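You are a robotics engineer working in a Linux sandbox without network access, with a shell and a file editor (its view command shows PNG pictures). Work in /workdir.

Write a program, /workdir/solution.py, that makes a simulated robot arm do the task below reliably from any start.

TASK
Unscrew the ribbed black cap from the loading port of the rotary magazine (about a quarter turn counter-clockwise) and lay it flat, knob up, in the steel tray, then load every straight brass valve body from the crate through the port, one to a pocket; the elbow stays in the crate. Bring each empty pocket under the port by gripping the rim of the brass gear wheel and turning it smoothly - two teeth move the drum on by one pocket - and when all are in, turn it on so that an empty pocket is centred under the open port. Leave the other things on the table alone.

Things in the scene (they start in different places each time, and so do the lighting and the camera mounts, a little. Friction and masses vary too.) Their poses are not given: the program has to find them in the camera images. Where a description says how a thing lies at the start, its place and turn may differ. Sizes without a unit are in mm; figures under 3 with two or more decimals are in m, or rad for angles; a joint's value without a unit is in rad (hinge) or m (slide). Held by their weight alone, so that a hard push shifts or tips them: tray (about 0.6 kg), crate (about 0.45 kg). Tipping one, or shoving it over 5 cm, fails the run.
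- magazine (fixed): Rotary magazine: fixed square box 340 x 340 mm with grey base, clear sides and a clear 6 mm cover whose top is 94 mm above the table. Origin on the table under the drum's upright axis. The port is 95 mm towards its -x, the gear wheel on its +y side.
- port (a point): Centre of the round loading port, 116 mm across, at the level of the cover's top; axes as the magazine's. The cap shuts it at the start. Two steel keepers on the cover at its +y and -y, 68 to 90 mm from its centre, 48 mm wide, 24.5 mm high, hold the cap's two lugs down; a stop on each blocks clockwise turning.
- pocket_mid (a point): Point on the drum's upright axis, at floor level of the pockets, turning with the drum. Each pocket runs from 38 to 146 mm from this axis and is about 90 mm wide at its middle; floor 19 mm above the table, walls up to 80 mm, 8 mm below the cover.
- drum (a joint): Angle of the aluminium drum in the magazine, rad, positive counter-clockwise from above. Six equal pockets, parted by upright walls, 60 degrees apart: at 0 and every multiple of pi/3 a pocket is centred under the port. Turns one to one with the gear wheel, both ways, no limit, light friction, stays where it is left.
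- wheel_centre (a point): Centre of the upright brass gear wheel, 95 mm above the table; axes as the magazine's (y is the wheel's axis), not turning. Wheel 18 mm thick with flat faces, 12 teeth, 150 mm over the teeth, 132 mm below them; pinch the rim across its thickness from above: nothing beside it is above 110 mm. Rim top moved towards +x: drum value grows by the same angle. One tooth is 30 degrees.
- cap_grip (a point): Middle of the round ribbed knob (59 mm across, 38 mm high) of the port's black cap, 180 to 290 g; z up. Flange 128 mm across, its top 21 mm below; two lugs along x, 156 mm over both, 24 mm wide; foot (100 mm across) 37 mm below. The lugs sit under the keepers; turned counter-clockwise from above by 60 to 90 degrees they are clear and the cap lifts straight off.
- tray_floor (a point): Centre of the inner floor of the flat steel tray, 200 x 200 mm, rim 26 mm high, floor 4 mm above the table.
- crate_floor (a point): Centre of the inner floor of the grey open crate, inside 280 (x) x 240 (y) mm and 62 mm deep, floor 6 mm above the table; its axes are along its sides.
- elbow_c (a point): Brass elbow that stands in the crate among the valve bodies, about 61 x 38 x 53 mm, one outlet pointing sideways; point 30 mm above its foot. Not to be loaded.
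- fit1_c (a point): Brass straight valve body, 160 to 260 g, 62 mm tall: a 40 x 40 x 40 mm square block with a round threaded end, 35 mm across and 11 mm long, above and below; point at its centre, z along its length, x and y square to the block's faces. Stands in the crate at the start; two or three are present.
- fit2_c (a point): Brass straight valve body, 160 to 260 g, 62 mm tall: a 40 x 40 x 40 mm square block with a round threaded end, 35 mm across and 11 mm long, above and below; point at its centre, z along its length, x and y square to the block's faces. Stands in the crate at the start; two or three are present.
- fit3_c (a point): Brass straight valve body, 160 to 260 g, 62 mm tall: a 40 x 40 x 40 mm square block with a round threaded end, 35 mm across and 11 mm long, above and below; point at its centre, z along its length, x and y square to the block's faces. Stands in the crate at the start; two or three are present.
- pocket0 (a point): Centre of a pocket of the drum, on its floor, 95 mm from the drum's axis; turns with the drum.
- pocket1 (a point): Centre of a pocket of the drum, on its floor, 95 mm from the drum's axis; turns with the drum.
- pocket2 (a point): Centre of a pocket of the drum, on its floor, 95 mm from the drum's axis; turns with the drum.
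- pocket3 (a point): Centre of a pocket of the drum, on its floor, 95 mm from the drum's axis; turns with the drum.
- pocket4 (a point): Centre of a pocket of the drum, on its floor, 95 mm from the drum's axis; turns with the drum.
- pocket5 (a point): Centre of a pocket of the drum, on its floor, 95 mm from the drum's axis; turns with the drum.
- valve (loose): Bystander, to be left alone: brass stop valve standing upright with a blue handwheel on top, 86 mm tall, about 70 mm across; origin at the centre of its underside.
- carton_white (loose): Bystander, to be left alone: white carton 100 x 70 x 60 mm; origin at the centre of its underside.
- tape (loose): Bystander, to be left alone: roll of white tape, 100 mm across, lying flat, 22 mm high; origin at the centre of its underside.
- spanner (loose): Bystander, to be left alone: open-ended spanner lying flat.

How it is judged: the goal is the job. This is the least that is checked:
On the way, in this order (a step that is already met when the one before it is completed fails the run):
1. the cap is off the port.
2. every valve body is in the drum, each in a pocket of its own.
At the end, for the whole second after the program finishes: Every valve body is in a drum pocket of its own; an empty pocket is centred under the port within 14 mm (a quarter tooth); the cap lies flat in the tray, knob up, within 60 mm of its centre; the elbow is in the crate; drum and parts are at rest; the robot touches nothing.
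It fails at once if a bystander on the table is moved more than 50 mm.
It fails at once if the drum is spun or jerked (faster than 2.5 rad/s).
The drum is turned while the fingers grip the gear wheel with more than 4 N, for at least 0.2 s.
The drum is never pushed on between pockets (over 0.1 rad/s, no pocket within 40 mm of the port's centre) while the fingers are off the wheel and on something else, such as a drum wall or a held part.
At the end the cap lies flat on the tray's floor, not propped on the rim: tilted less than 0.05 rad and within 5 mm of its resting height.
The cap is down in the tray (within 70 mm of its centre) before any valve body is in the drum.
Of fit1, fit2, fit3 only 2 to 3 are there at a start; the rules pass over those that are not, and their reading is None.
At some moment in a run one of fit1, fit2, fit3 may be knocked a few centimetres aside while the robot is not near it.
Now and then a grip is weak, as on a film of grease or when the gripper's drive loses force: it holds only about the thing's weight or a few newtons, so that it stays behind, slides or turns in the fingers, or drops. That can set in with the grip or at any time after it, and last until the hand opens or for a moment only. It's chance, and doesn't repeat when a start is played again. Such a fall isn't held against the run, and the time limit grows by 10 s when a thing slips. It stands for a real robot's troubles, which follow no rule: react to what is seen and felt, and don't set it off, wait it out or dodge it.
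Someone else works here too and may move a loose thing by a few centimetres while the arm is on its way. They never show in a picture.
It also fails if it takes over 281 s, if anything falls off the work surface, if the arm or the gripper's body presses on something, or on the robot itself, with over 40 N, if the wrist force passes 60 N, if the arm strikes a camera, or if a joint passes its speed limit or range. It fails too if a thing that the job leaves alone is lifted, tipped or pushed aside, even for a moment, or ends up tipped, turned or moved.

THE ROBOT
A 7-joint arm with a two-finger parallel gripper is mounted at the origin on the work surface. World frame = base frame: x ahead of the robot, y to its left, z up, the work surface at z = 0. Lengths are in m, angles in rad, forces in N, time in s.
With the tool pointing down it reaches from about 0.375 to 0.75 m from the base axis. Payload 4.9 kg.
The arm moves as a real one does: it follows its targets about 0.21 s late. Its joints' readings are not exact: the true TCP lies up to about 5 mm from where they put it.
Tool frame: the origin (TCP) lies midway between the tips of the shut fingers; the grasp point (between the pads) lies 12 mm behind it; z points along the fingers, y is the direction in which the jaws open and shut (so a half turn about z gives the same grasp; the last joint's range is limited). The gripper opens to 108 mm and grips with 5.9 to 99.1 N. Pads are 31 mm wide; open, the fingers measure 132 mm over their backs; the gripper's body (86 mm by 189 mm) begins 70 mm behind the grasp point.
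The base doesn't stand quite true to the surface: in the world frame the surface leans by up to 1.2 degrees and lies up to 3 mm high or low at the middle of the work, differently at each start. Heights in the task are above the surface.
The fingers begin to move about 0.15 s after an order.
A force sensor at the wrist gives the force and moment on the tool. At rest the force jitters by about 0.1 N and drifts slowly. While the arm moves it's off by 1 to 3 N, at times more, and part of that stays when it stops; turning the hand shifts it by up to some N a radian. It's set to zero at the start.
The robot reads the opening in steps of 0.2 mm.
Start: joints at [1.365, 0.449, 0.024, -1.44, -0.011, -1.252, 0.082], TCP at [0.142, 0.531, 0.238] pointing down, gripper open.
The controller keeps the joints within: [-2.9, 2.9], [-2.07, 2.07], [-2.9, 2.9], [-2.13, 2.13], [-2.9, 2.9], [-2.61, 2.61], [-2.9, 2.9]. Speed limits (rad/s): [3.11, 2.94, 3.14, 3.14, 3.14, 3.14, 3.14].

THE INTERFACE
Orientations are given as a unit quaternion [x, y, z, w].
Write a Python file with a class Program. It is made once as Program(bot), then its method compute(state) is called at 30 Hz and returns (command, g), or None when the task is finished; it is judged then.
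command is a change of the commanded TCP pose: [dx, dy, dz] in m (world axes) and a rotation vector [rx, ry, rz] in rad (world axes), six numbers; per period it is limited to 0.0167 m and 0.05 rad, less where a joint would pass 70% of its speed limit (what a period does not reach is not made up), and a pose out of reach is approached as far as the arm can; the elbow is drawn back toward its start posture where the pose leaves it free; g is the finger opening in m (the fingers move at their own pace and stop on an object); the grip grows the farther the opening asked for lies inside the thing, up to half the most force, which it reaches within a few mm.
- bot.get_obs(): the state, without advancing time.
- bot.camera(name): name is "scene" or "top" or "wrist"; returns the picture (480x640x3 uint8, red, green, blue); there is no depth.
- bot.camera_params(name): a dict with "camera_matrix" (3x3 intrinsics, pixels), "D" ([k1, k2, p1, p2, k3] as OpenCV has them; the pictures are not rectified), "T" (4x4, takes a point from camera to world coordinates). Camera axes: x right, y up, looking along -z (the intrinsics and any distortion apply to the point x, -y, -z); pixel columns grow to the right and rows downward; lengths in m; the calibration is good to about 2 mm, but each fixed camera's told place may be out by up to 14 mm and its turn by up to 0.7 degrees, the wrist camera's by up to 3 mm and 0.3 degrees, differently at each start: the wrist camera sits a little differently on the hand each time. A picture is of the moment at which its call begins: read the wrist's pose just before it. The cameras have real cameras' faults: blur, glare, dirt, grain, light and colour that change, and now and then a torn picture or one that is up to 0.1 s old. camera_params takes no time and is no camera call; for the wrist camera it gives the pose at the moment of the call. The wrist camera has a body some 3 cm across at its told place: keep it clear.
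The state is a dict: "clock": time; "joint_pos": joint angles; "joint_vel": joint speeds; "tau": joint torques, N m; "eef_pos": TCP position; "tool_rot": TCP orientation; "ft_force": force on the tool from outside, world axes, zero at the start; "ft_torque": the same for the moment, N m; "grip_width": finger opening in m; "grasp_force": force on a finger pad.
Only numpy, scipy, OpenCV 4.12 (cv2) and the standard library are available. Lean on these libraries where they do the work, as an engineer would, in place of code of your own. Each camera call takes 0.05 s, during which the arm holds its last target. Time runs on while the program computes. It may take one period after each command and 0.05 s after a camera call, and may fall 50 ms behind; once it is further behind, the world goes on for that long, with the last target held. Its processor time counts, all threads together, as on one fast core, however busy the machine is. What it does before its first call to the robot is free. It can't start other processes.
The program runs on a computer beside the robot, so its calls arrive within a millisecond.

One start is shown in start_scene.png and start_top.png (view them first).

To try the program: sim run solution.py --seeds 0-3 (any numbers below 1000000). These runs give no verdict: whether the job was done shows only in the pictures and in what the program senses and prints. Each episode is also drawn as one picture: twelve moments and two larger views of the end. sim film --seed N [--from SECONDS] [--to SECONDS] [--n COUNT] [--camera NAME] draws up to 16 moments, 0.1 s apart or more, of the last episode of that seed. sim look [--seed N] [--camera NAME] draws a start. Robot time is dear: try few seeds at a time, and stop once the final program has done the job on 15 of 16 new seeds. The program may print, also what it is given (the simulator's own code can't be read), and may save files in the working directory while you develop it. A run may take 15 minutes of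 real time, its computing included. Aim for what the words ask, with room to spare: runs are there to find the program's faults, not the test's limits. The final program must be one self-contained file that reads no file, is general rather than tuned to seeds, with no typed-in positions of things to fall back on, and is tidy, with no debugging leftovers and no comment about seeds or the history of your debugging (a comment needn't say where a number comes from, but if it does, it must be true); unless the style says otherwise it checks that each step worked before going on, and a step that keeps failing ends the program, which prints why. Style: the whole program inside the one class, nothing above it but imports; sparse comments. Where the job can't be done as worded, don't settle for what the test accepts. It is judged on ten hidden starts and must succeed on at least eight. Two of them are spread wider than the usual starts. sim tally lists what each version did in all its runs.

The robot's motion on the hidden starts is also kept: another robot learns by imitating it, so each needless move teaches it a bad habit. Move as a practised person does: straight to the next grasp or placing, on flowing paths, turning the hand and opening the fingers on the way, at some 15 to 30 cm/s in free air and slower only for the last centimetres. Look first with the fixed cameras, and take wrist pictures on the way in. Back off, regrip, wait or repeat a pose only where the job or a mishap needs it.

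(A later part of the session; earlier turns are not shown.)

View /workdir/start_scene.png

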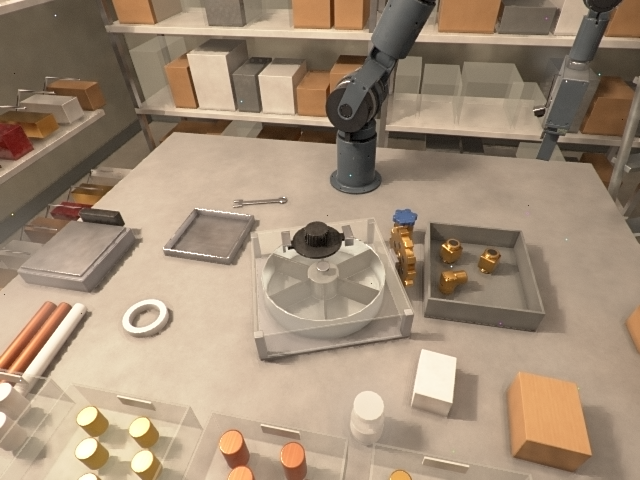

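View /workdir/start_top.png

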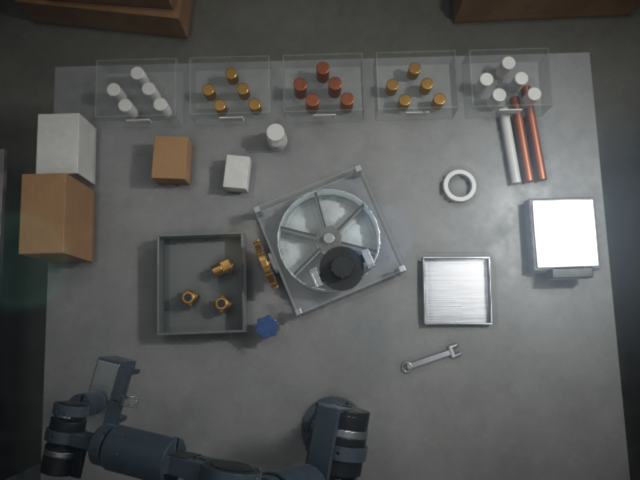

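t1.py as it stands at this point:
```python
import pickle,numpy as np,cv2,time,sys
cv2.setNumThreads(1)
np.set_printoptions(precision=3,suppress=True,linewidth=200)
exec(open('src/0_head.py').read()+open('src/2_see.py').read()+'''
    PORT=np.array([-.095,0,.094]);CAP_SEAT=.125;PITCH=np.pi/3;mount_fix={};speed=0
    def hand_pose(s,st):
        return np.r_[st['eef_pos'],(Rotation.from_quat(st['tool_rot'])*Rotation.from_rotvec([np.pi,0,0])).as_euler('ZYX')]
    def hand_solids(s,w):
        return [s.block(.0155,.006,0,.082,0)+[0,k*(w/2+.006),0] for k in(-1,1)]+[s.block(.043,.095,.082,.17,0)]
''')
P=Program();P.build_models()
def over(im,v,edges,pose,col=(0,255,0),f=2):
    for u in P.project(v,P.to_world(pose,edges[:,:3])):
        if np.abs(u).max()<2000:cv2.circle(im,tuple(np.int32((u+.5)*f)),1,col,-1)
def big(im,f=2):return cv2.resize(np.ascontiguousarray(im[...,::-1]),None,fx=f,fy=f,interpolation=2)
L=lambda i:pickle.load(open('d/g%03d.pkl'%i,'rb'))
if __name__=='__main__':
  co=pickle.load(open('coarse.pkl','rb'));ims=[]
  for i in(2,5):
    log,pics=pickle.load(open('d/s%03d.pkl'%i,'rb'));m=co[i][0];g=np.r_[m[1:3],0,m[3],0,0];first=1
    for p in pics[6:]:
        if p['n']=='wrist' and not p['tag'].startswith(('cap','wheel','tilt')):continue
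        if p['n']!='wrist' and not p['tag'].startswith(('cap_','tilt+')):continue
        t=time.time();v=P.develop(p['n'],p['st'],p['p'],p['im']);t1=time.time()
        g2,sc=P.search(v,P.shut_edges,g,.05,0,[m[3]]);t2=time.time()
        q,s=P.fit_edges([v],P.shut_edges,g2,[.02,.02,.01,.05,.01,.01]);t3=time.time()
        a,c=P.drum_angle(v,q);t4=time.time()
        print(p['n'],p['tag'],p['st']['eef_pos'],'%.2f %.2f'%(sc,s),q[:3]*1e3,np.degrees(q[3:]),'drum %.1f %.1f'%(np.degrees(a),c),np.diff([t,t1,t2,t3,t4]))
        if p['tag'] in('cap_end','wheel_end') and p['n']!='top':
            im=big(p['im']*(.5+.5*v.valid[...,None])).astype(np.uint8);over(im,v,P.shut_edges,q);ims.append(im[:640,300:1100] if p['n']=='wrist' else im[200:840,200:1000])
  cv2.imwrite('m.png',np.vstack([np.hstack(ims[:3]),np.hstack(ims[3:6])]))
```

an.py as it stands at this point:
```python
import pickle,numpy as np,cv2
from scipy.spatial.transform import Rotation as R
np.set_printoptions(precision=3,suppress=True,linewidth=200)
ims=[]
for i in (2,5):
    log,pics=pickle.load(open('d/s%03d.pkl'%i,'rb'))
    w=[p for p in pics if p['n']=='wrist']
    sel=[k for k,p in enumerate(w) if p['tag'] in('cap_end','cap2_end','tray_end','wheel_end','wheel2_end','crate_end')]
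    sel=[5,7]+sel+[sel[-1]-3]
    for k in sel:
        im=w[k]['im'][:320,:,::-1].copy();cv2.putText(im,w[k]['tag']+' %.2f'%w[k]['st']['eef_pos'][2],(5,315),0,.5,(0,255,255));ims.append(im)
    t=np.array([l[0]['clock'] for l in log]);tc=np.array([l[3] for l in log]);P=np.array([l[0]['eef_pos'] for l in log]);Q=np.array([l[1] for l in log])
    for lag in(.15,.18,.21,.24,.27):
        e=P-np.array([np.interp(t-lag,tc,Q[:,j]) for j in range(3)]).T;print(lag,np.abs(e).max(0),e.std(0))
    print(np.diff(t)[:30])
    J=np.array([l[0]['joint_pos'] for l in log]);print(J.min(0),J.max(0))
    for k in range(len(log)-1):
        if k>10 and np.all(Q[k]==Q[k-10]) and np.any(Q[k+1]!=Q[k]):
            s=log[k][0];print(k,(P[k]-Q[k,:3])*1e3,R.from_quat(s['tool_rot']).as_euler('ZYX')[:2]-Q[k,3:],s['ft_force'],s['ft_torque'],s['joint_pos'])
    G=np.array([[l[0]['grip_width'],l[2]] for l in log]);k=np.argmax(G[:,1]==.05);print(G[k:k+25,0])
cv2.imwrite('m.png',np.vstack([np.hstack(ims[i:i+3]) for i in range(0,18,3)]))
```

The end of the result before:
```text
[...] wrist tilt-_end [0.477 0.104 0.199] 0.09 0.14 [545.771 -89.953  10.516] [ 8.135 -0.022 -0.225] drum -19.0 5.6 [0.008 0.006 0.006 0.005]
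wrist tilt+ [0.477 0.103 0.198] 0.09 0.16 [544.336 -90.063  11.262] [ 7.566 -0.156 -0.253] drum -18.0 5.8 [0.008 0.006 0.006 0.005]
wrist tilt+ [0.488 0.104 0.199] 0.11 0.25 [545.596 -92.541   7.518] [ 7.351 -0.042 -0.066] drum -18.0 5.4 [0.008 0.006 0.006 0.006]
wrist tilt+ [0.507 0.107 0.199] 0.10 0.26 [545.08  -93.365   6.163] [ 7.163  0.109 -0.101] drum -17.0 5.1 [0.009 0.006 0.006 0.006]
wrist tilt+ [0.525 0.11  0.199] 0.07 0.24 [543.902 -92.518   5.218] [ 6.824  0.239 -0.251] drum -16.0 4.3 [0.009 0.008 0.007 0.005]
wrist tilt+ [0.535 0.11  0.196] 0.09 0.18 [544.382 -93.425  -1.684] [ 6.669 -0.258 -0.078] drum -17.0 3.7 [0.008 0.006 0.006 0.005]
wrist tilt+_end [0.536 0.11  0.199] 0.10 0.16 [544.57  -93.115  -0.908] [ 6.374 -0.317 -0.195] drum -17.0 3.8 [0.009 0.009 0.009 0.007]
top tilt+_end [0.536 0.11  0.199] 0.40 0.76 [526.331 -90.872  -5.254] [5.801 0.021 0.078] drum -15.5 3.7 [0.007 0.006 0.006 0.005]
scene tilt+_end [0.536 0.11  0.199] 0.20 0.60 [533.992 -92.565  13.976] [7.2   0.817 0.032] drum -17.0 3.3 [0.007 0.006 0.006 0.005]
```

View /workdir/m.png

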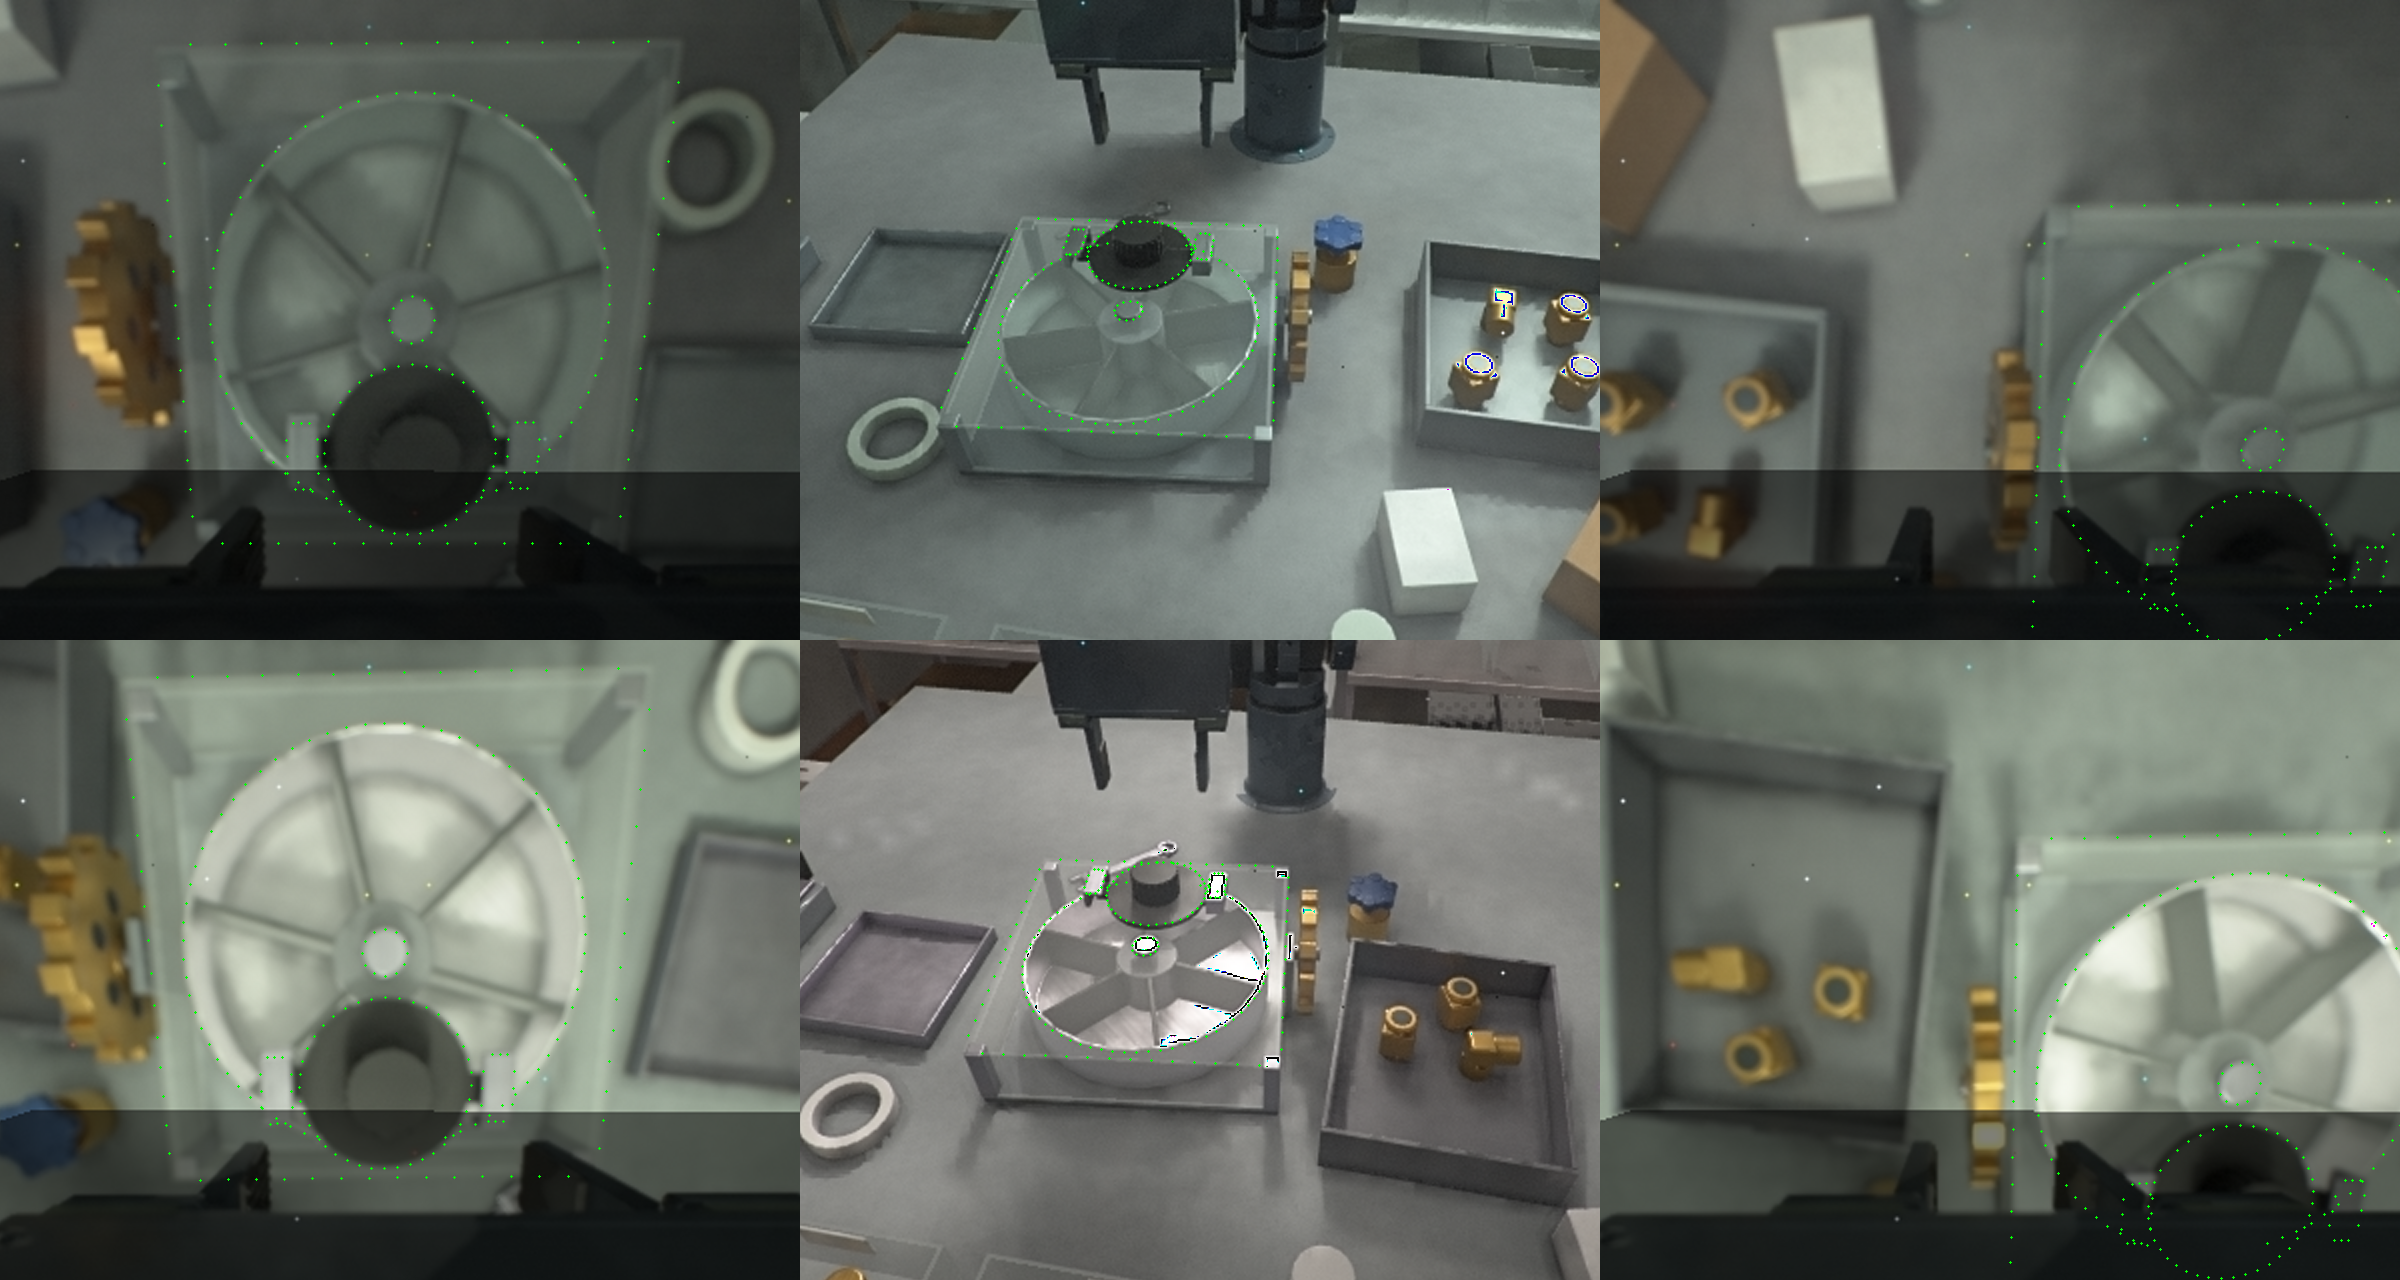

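```bash
cd /workdir; sed -i 's/s.block(.043,.095,.082,.17,0)/s.block(.021,.095,.082,.17,0)/' t1.py; cat > t2.py <<'E'
from t1 import *
co=pickle.load(open('coarse.pkl','rb'));ims=[]
for i,g in((2,[.564,-.112,0,.11,0,0]),(5,[.5455,-.095,0,.118,0,0])):
    log,pics=pickle.load(open('d/s%03d.pkl'%i,'rb'));g=np.array(g)
    V=[P.develop(p['n'],p['st'],p['p'],p['im']) for p in pics[6:] if p['n']=='wrist' and p['tag'] in('cap','wheel','cap_end','wheel_end')]
    sp=[.02,.02,.02,0,0,0]
    for name,ms in dict(rim=[(r,P.ring(r,.08,1,72)) for r in(.149,.150,.151,.152)],cov=[(r,P.rectangle(r,r,.094,0,20)) for r in (.169,.171)],hub=[(r,P.ring(r,.097,1,20)) for r in(.015,.016)],fl=[(r,P.ring(r,.104,-1,40,-.095)) for r in(.063,.064)],kn=[(r,P.ring(r,.144,0,30,-.095)) for r in(.0275,.0295)],
       k1=[(r,P.rectangle(r,.011,.1185,1,4,-.095,.079)) for r in(.024,.027)],k2=[(r,P.rectangle(r,.011,.1185,1,4,-.095,-.079)) for r in(.024,.027)]).items():
        for r,m in ms:
            q,s=P.fit_edges(V,m,g,sp);q1,_=P.fit_edges(V[6:7],m,q,sp);print(name,r,P.to_local(g,q[:3])*1e3,'%.2f'%s,'single dz %.1f'%((q1-q)[2]*1e3))
    # brass
    c=co[i][1];parts=[]
    for p in pics:
        if p['n']=='wrist' and not p['tag'].startswith(('cap','wheel','crate')) or p['tag']=='cap2':continue
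        if p['n']!='wrist' and p['tag']!='cap_end':continue
        v=P.develop(p['n'],p['st'],p['p'],p['im']);cr,sc=P.search(v,P.crate_edges,np.array(c[1:3]),.05,0,c[3]+np.array([-.05,0,.05]));cr,s=P.fit_edges([v],P.crate_edges,cr,[.02,.02,.01,.05,.01,.01])
        if s<.25:continue
        print(p['n'],p['tag'],p['st']['eef_pos'],'crate %.2f %.2f'%(sc,s),cr[:3]*1e3,np.degrees(cr[3:]))
        im=big(p['im'],3);over(im,v,P.crate_edges,cr,f=3)
        for sp_ in sorted(P.brass_spots(v,cr,(.14,.12),.04),key=lambda a:a[0]+.3*a[1]):
            t=time.time();res={k:P.fit_brass(v,k,np.r_[sp_[:2],.006+sh[2],0,0,0],np.arange(0,sh[3]-.01,.26),[]) for k,sh in P.shapes.items()}
            k=min(res,key=lambda k:res[k][1]);q=res[k][0]
            if p['tag'].endswith('end') or p['tag']=='crate':print('    ',k,q[:3]*1e3,'%.0f'%np.degrees(q[3]%P.shapes[k][3]),np.array([r[1] for r in res.values()]),'%.2f %.3f'%(res[k][2],time.time()-t))
            for so in P.shapes[k][0]+P.shapes[k][1]:cv2.polylines(im,[cv2.convexHull(np.int32((P.project(v,P.to_world(q,so))+.5)*3))],1,(255,0,0))
        if p['tag'] in('cap_end','wheel2_end','crate_end'):
            u=np.int32(P.project(v,cr[:3]+[0,0,.04])*3);ims.append(cv2.getRectSubPix(im,(480,480),(float(u[0]),float(u[1]))))
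ims+=[ims[0]*0]*4
cv2.imwrite('m.png',np.vstack([np.hstack(ims[k:k+4]) for k in range(0,len(ims)-4,4)]))
E
OMP_NUM_THREADS=1 python3 t2.py
```

View /workdir/m.png

```text
rim 0.149 [0.318 0.778 4.45 ] 0.34 single dz 2.3
rim 0.15 [ 0.079 -0.161  2.554] 0.37 single dz 1.8
rim 0.151 [-0.313 -0.688  1.155] 0.39 single dz 0.8
rim 0.152 [-0.602 -1.007 -0.098] 0.40 single dz -0.4
cov 0.169 [ 0.485 -0.356  4.399] 0.33 single dz 1.3
cov 0.171 [ 0.221 -1.194  1.357] 0.39 single dz 0.2
hub 0.015 [-0.118 -1.208  0.643] 0.54 single dz 4.9
hub 0.016 [-0.263 -1.197  1.357] 0.51 single dz -5.0
fl 0.063 [ 0.142 -0.898 -1.6  ] 0.47 single dz 2.8
fl 0.064 [-0.321 -0.973 -2.788] 0.50 single dz -1.3
kn 0.0275 [ 1.103 -1.62  -4.656] 0.29 single dz 12.8
kn 0.0295 [-0.158 -1.133 -3.79 ] 0.34 single dz -4.8
k1 0.024 [ 3.65  -0.741 -0.567] 0.39 single dz 19.8
k1 0.027 [ 2.938 -0.647  0.482] 0.46 single dz 3.8
k2 0.024 [-2.665 -1.599 -0.968] 0.26 single dz -8.7
k2 0.027 [-5.848 -1.621 -0.925] 0.30 single dz -0.5
wrist cap [0.173 0.469 0.241] crate 0.27 0.41 [494.254 360.503  -7.389] [-0.517  0.05   0.156]
wrist cap [0.202 0.412 0.243] crate 0.57 0.61 [494.285 361.013  -7.081] [-0.525 -0.086  0.206]
wrist cap [0.237 0.342 0.245] crate 0.61 0.58 [493.615 361.355  -6.336] [-0.5   -0.13   0.169]
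wrist cap [0.275 0.265 0.248] crate 0.49 0.34 [491.663 361.385  -2.924] [-0.83   0.064  0.016]
wrist cap [0.315 0.185 0.251] crate 0.50 0.45 [491.307 357.336   3.284] [-0.969  0.153  0.214]
wrist cap [0.353 0.107 0.253] crate 0.53 0.41 [492.318 355.624   3.892] [-0.923  0.083  0.193]
wrist cap [0.388 0.035 0.256] crate 0.58 0.56 [491.523 353.958   4.083] [-0.685  0.031 -0.138]
wrist cap [ 0.417 -0.026  0.258] crate 0.63 0.68 [491.297 351.606   4.235] [-0.601  0.116 -0.357]
wrist cap [ 0.439 -0.071  0.26 ] crate 0.43 0.52 [490.72  351.915   2.771] [-0.392 -0.003 -0.202]
wrist cap [ 0.451 -0.093  0.26 ] crate 0.40 0.57 [490.175 352.634   1.802] [-0.428  0.02  -0.066]
wrist cap_end [ 0.453 -0.096  0.26 ] crate 0.40 0.53 [490.092 353.079   1.33 ] [-0.385  0.009 -0.059]
     lying [435.544 345.786  25.999] 55 [0.222 0.072 0.124] 1.00 0.040
     standing [437.085 412.524  37.006] 9 [0.103 0.195 0.184] 1.00 0.044
     standing [555.066 298.193  36.991] 17 [0.102 0.199 0.26 ] 1.00 0.035
     standing [539.916 413.68   36.998] 66 [0.027 0.073 0.202] 1.00 0.035
top cap_end [ 0.453 -0.096  0.26 ] crate 0.83 0.96 [474.444 378.635   2.711] [-0.54   0.053  0.12 ]
     elbow [413.743 358.809  36.   ] 350 [0.473 0.103 0.032] 1.00 0.035
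     standing [423.56  439.199  37.   ] 16 [0.046 0.245 0.247] 1.00 0.035
     standing [540.743 317.753  36.999] 31 [0.055 0.242 0.294] 1.00 0.036
     standing [525.923 436.397  36.999] 51 [0.046 0.252 0.296] 1.00 0.038
scene cap_end [ 0.453 -0.096  0.26 ] crate 0.89 0.93 [491.993 355.64   -6.311] [-0.804  0.352 -0.028]
     elbow [432.721 332.089  36.   ] 355 [0.138 0.04  0.028] 1.00 0.036
     standing [438.416 412.202  37.   ] 4 [0.033 0.101 0.152] 1.00 0.047
     standing [557.915 292.041  36.997] 34 [0.041 0.09  0.161] 1.00 0.063
     standing [544.034 408.3    36.998] 57 [0.043 0.079 0.2  ] 1.00 0.064
wrist cap2_end [ 0.453 -0.097  0.18 ] crate 0.24 0.28 [489.696 352.067   1.204] [-0.263  0.015 -0.038]
     lying [435.073 350.78   26.003] 58 [0.138 0.069 0.104] 1.00 0.063
     lying [558.236 323.874  26.   ] 69 [0.199 0.152 0.325] 1.00 0.063
wrist wheel [ 0.515 -0.004  0.243] crate 0.65 0.61 [490.654 355.006   2.097] [ 0.414  0.142 -0.088]
wrist wheel [0.522 0.06  0.254] crate 0.68 0.55 [490.561 357.06    0.524] [0.67  0.213 0.105]
wrist wheel [0.525 0.1   0.259] crate 0.55 0.43 [490.285 356.944   1.283] [0.666 0.266 0.051]
wrist wheel [0.526 0.109 0.26 ] crate 0.54 0.43 [488.995 356.241   2.495] [ 0.826  0.41  -0.024]
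wrist wheel_end [0.526 0.109 0.26 ] crate 0.54 0.40 [488.892 356.175   2.618] [ 0.842  0.426 -0.026]
     elbow [428.941 335.239  35.999] 352 [0.231 0.038 0.031] 1.00 0.038
     standing [436.657 418.19   37.002] 22 [0.065 0.087 0.122] 1.00 0.039
     standing [556.442 296.582  36.996] 32 [0.059 0.186 0.235] 1.00 0.038
     standing [541.432 416.624  36.997] 43 [0.042 0.121 0.22 ] 1.00 0.037
wrist wheel2 [0.527 0.109 0.255] crate 0.53 0.42 [488.79 355.91   2.83] [ 0.874  0.44  -0.022]
wrist wheel2 [0.527 0.109 0.22 ] crate 0.53 0.34 [488.286 356.223   2.394] [ 1.026  0.57  -0.046]
wrist wheel2 [0.527 0.109 0.201] crate 0.51 0.32 [487.8   356.342   2.279] [ 1.199  0.608 -0.036]
wrist wheel2_end [0.527 0.109 0.201] crate 0.51 0.30 [487.419 355.986   2.684] [ 1.316  0.664 -0.06 ]
     lying [431.7   336.812  26.   ] 0 [0.153 0.025 0.045] 0.62 0.036
     standing [435.652 418.141  37.004] 22 [0.056 0.133 0.131] 1.00 0.053
     standing [555.917 296.371  36.995] 30 [0.043 0.173 0.254] 1.00 0.039
     standing [540.673 416.807  36.998] 40 [0.031 0.122 0.205] 1.00 0.035
wrist crate [0.555 0.116 0.199] crate 0.68 0.62 [489.333 358.842  -2.654] [-0.198 -0.155  0.412]
     elbow [422.094 339.372  36.005] 351 [0.182 0.085 0.062] 1.00 0.041
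     standing [430.946 420.02   37.001] 24 [0.064 0.118 0.134] 1.00 0.050
     standing [553.12  296.593  36.994] 37 [0.063 0.11  0.168] 1.00 0.040
     standing [539.77  417.232  36.995] 41 [0.042 0.087 0.134] 1.00 0.040
wrist crate [0.541 0.163 0.203] crate 0.72 0.53 [494.33  356.792   2.19 ] [-0.085 -0.086  0.082]
     elbow [421.444 338.161  36.008] 352 [0.279 0.122 0.1  ] 1.00 0.041
     standing [430.929 420.007  37.   ] 21 [0.073 0.111 0.21 ] 1.00 0.037
     standing [553.315 296.77   36.995] 33 [0.058 0.165 0.264] 1.00 0.040
     standing [539.207 417.609  36.994] 42 [0.053 0.094 0.137] 1.00 0.041
wrist crate [0.517 0.241 0.21 ] crate 0.64 0.47 [489.661 361.747  -1.659] [ 0.726  0.215 -0.086]
     elbow [424.939 335.457  36.001] 355 [0.307 0.048 0.012] 1.00 0.038
     standing [433.647 418.468  37.   ] 16 [0.067 0.138 0.225] 1.00 0.039
     standing [555.104 295.613  36.997] 33 [0.073 0.245 0.324] 1.00 0.035
     standing [539.161 417.26   36.993] 50 [0.07  0.237 0.283] 1.00 0.035
wrist crate [0.491 0.321 0.216] crate 0.58 0.39 [491.229 361.857  -1.373] [0.384 0.391 0.352]
     elbow [427.03  333.387  36.   ] 358 [0.333 0.074 0.016] 0.73 0.059
     standing [436.004 417.082  36.998] 17 [0.048 0.2   0.291] 1.00 0.061
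     standing [557.113 294.407  36.998] 31 [0.044 0.215 0.295] 1.00 0.060
     standing [541.596 415.21   37.   ] 51 [0.053 0.266 0.363] 1.00 0.059
wrist crate [0.475 0.369 0.22 ] crate 0.44 0.34 [491.24  360.418  -0.643] [0.165 0.36  0.477]
     elbow [428.831 333.745  35.997] 357 [0.409 0.08  0.028] 1.00 0.036
     standing [436.471 415.904  36.998] 15 [0.059 0.243 0.284] 1.00 0.035
     standing [557.659 293.956  36.997] 32 [0.044 0.179 0.288] 1.00 0.035
     standing [542.476 414.373  37.   ] 52 [0.051 0.258 0.37 ] 1.00 0.035
wrist crate_end [0.474 0.375 0.22 ] crate 0.44 0.33 [491.215 360.114  -1.036] [0.1   0.365 0.534]
     elbow [428.463 332.759  35.999] 359 [0.403 0.085 0.019] 0.95 0.035
     standing [436.25  415.743  36.997] 14 [0.059 0.222 0.289] 0.99 0.037
     standing [557.634 293.942  36.998] 32 [0.038 0.203 0.293] 1.00 0.035
     standing [542.661 414.044  37.   ] 52 [0.052 0.261 0.36 ] 1.00 0.036
rim 0.149 [1.197 0.056 5.823] 0.39 single dz 1.4
rim 0.15 [ 0.495 -0.269  4.869] 0.41 single dz -0.1
rim 0.151 [ 0.013 -0.468  3.908] 0.42 single dz -1.5
rim 0.152 [-0.184 -0.858  2.522] 0.41 single dz -2.6
cov 0.169 [1.461 0.018 4.482] 0.31 single dz 0.7
cov 0.171 [ 0.659 -0.051  2.491] 0.35 single dz -1.3
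hub 0.015 [ 0.301 -0.326  3.192] 0.58 single dz 6.3
hub 0.016 [ 0.222 -0.46   3.804] 0.57 single dz -3.8
fl 0.063 [1.327 0.318 0.176] 0.45 single dz 2.0
fl 0.064 [ 0.848  0.142 -0.95 ] 0.44 single dz -2.1
kn 0.0275 [ 1.898  0.622 -2.122] 0.23 single dz 6.1
kn 0.0295 [ 0.309  0.071 -1.882] 0.27 single dz -7.5
k1 0.024 [ 4.351 -0.975 -0.901] 0.33 single dz 10.7
k1 0.027 [ 3.101 -0.877  0.06 ] 0.36 single dz -1.0
k2 0.024 [-1.893 -0.002  2.387] 0.23 single dz 1.2
k2 0.027 [-4.819  0.049  2.372] 0.28 single dz -0.8
wrist cap [0.199 0.409 0.243] crate 0.24 0.33 [551.891 294.54    9.134] [-1.697  0.031 -0.085]
wrist cap [0.232 0.338 0.245] crate 0.23 0.34 [564.895 281.523  -3.136] [-1.689  0.096 -0.001]
wrist cap [0.268 0.26  0.248] crate 0.25 0.34 [616.091 274.061 -10.651] [-0.708 -0.583 -0.015]
wrist cap [0.306 0.179 0.251] crate 0.27 0.26 [580.515 281.54  -11.149] [-0.66  -0.002  0.007]
wrist cap [0.341 0.099 0.253] crate 0.30 0.28 [609.733 276.564  -4.029] [-1.433 -0.012 -0.01 ]
wrist cap [ 0.401 -0.034  0.258] crate 0.30 0.27 [606.097 267.089   3.707] [-1.455 -0.044  0.088]
wrist cap [ 0.42  -0.077  0.259] crate 0.31 0.29 [607.383 268.562   0.931] [-1.098  0.109  0.053]
wrist cap [ 0.43  -0.097  0.26 ] crate 0.34 0.37 [607.968 267.495   1.632] [-0.473  0.089  0.069]
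wrist cap_end [ 0.432 -0.099  0.26 ] crate 0.34 0.35 [608.164 268.055   1.407] [-0.459  0.07   0.062]
     lying [569.288 169.297  26.017] 3 [0.491 0.257 0.408] 1.00 0.060
     standing [520.814 288.522  36.995] 14 [0.035 0.092 0.212] 1.00 0.059
     elbow [589.482 312.653  35.997] 97 [0.272 0.091 0.014] 1.00 0.062
top cap_end [ 0.432 -0.099  0.26 ] crate 0.49 0.65 [590.575 277.27  -19.165] [-1.996  0.122 -0.164]
     standing [506.736 291.332  37.   ] 20 [0.057 0.2   0.256] 1.00 0.061
     standing [565.462 221.327  37.   ] 87 [0.061 0.25  0.284] 1.00 0.061
     elbow [575.358 314.643  36.   ] 98 [0.459 0.07  0.016] 1.00 0.061
scene cap_end [ 0.432 -0.099  0.26 ] crate 0.53 0.86 [586.699 275.441   3.63 ] [-0.918  1.182 -0.135]
     standing [495.    294.659  37.002] 7 [0.121 0.185 0.247] 1.00 0.063
     lying [542.885 222.125  26.001] 179 [0.065 0.025 0.084] 1.00 0.061
     lying [554.389 328.563  25.999] 107 [0.301 0.172 0.289] 1.00 0.062
wrist wheel [ 0.52  -0.015  0.243] crate 0.42 0.37 [604.547 274.433  -1.701] [-1.627 -0.167 -0.028]
wrist wheel [0.512 0.051 0.252] crate 0.60 0.62 [605.056 277.62   -4.127] [-0.813 -0.061 -0.165]
wrist wheel [0.506 0.094 0.258] crate 0.61 0.58 [604.855 277.452  -3.708] [-0.85  -0.021 -0.037]
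wrist wheel [0.505 0.105 0.26 ] crate 0.60 0.60 [605.002 277.284  -4.203] [-0.908  0.068 -0.063]
wrist wheel_end [0.505 0.106 0.26 ] crate 0.60 0.58 [604.967 277.269  -4.265] [-0.893  0.049 -0.059]
     standing [521.723 290.889  37.   ] 30 [0.065 0.155 0.233] 1.00 0.041
     standing [582.252 221.659  36.999] 86 [0.084 0.211 0.29 ] 1.00 0.041
     lying [590.198 331.628  25.998] 94 [0.389 0.065 0.077] 1.00 0.040
wrist wheel2 [0.506 0.106 0.256] crate 0.60 0.62 [605.024 277.318  -4.642] [-0.85   0.064 -0.05 ]
wrist wheel2 [0.506 0.106 0.22 ] crate 0.62 0.46 [604.351 276.919  -3.779] [-0.778  0.032 -0.193]
wrist wheel2 [0.506 0.106 0.201] crate 0.63 0.46 [604.705 277.051  -2.945] [-0.802 -0.011 -0.143]
wrist wheel2_end [0.505 0.106 0.201] crate 0.63 0.43 [604.561 277.012  -2.874] [-0.812 -0.015 -0.153]
     standing [520.914 290.944  37.   ] 26 [0.04  0.149 0.247] 1.00 0.037
     standing [581.485 221.841  36.998] 86 [0.057 0.246 0.308] 1.00 0.037
     elbow [591.127 316.705  35.999] 99 [0.362 0.075 0.008] 1.00 0.039
wrist crate [0.539 0.115 0.199] crate 0.49 0.35 [600.409 278.115  -6.219] [-0.749 -0.195 -0.04 ]
     standing [518.38  290.286  37.001] 29 [0.027 0.101 0.214] 1.00 0.065
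     standing [579.042 221.585  36.996] 86 [0.032 0.166 0.249] 1.00 0.065
     elbow [589.682 315.265  35.997] 98 [0.325 0.083 0.011] 1.00 0.064
wrist crate [0.557 0.177 0.206] crate 0.52 0.38 [604.729 278.168  -3.411] [-0.071 -0.131 -0.092]
     standing [519.409 291.504  37.001] 23 [0.054 0.143 0.228] 1.00 0.037
     standing [579.371 221.329  36.998] 84 [0.059 0.203 0.271] 1.00 0.036
     elbow [589.265 317.017  35.997] 96 [0.416 0.074 0.021] 1.00 0.037
wrist crate [0.578 0.253 0.216] crate 0.39 0.35 [605.615 274.802  -6.282] [-0.162  0.075  0.186]
     standing [521.438 290.85   37.   ] 29 [0.065 0.122 0.172] 0.96 0.036
     standing [580.456 219.54   36.999] 89 [0.07  0.163 0.27 ] 1.00 0.038
     elbow [590.408 315.969  36.001] 95 [0.625 0.043 0.018] 1.00 0.037
wrist crate [0.585 0.276 0.219] crate 0.35 0.31 [605.736 272.656  -6.721] [-0.007  0.193  0.207]
     standing [520.206 290.594  37.   ] 23 [0.011 0.02  0.087] 0.58 0.037
     standing [581.173 219.338  36.998] 0 [0.077 0.155 0.232] 1.00 0.050
     lying [588.713 327.6    25.995] 96 [0.626 0.035 0.069] 1.00 0.057
wrist crate_end [0.585 0.277 0.218] crate 0.35 0.29 [605.689 272.803  -6.582] [0.052 0.171 0.197]
     standing [520.598 290.95   37.   ] 22 [0.01  0.021 0.092] 0.58 0.064
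     standing [581.282 219.519  36.999] 0 [0.073 0.153 0.232] 1.00 0.048
     lying [588.829 327.201  25.996] 96 [0.645 0.033 0.077] 1.00 0.057
wrist crate2 [0.586 0.278 0.21 ] crate 0.34 0.30 [605.562 272.303  -7.522] [-0.145  0.198  0.195]
```

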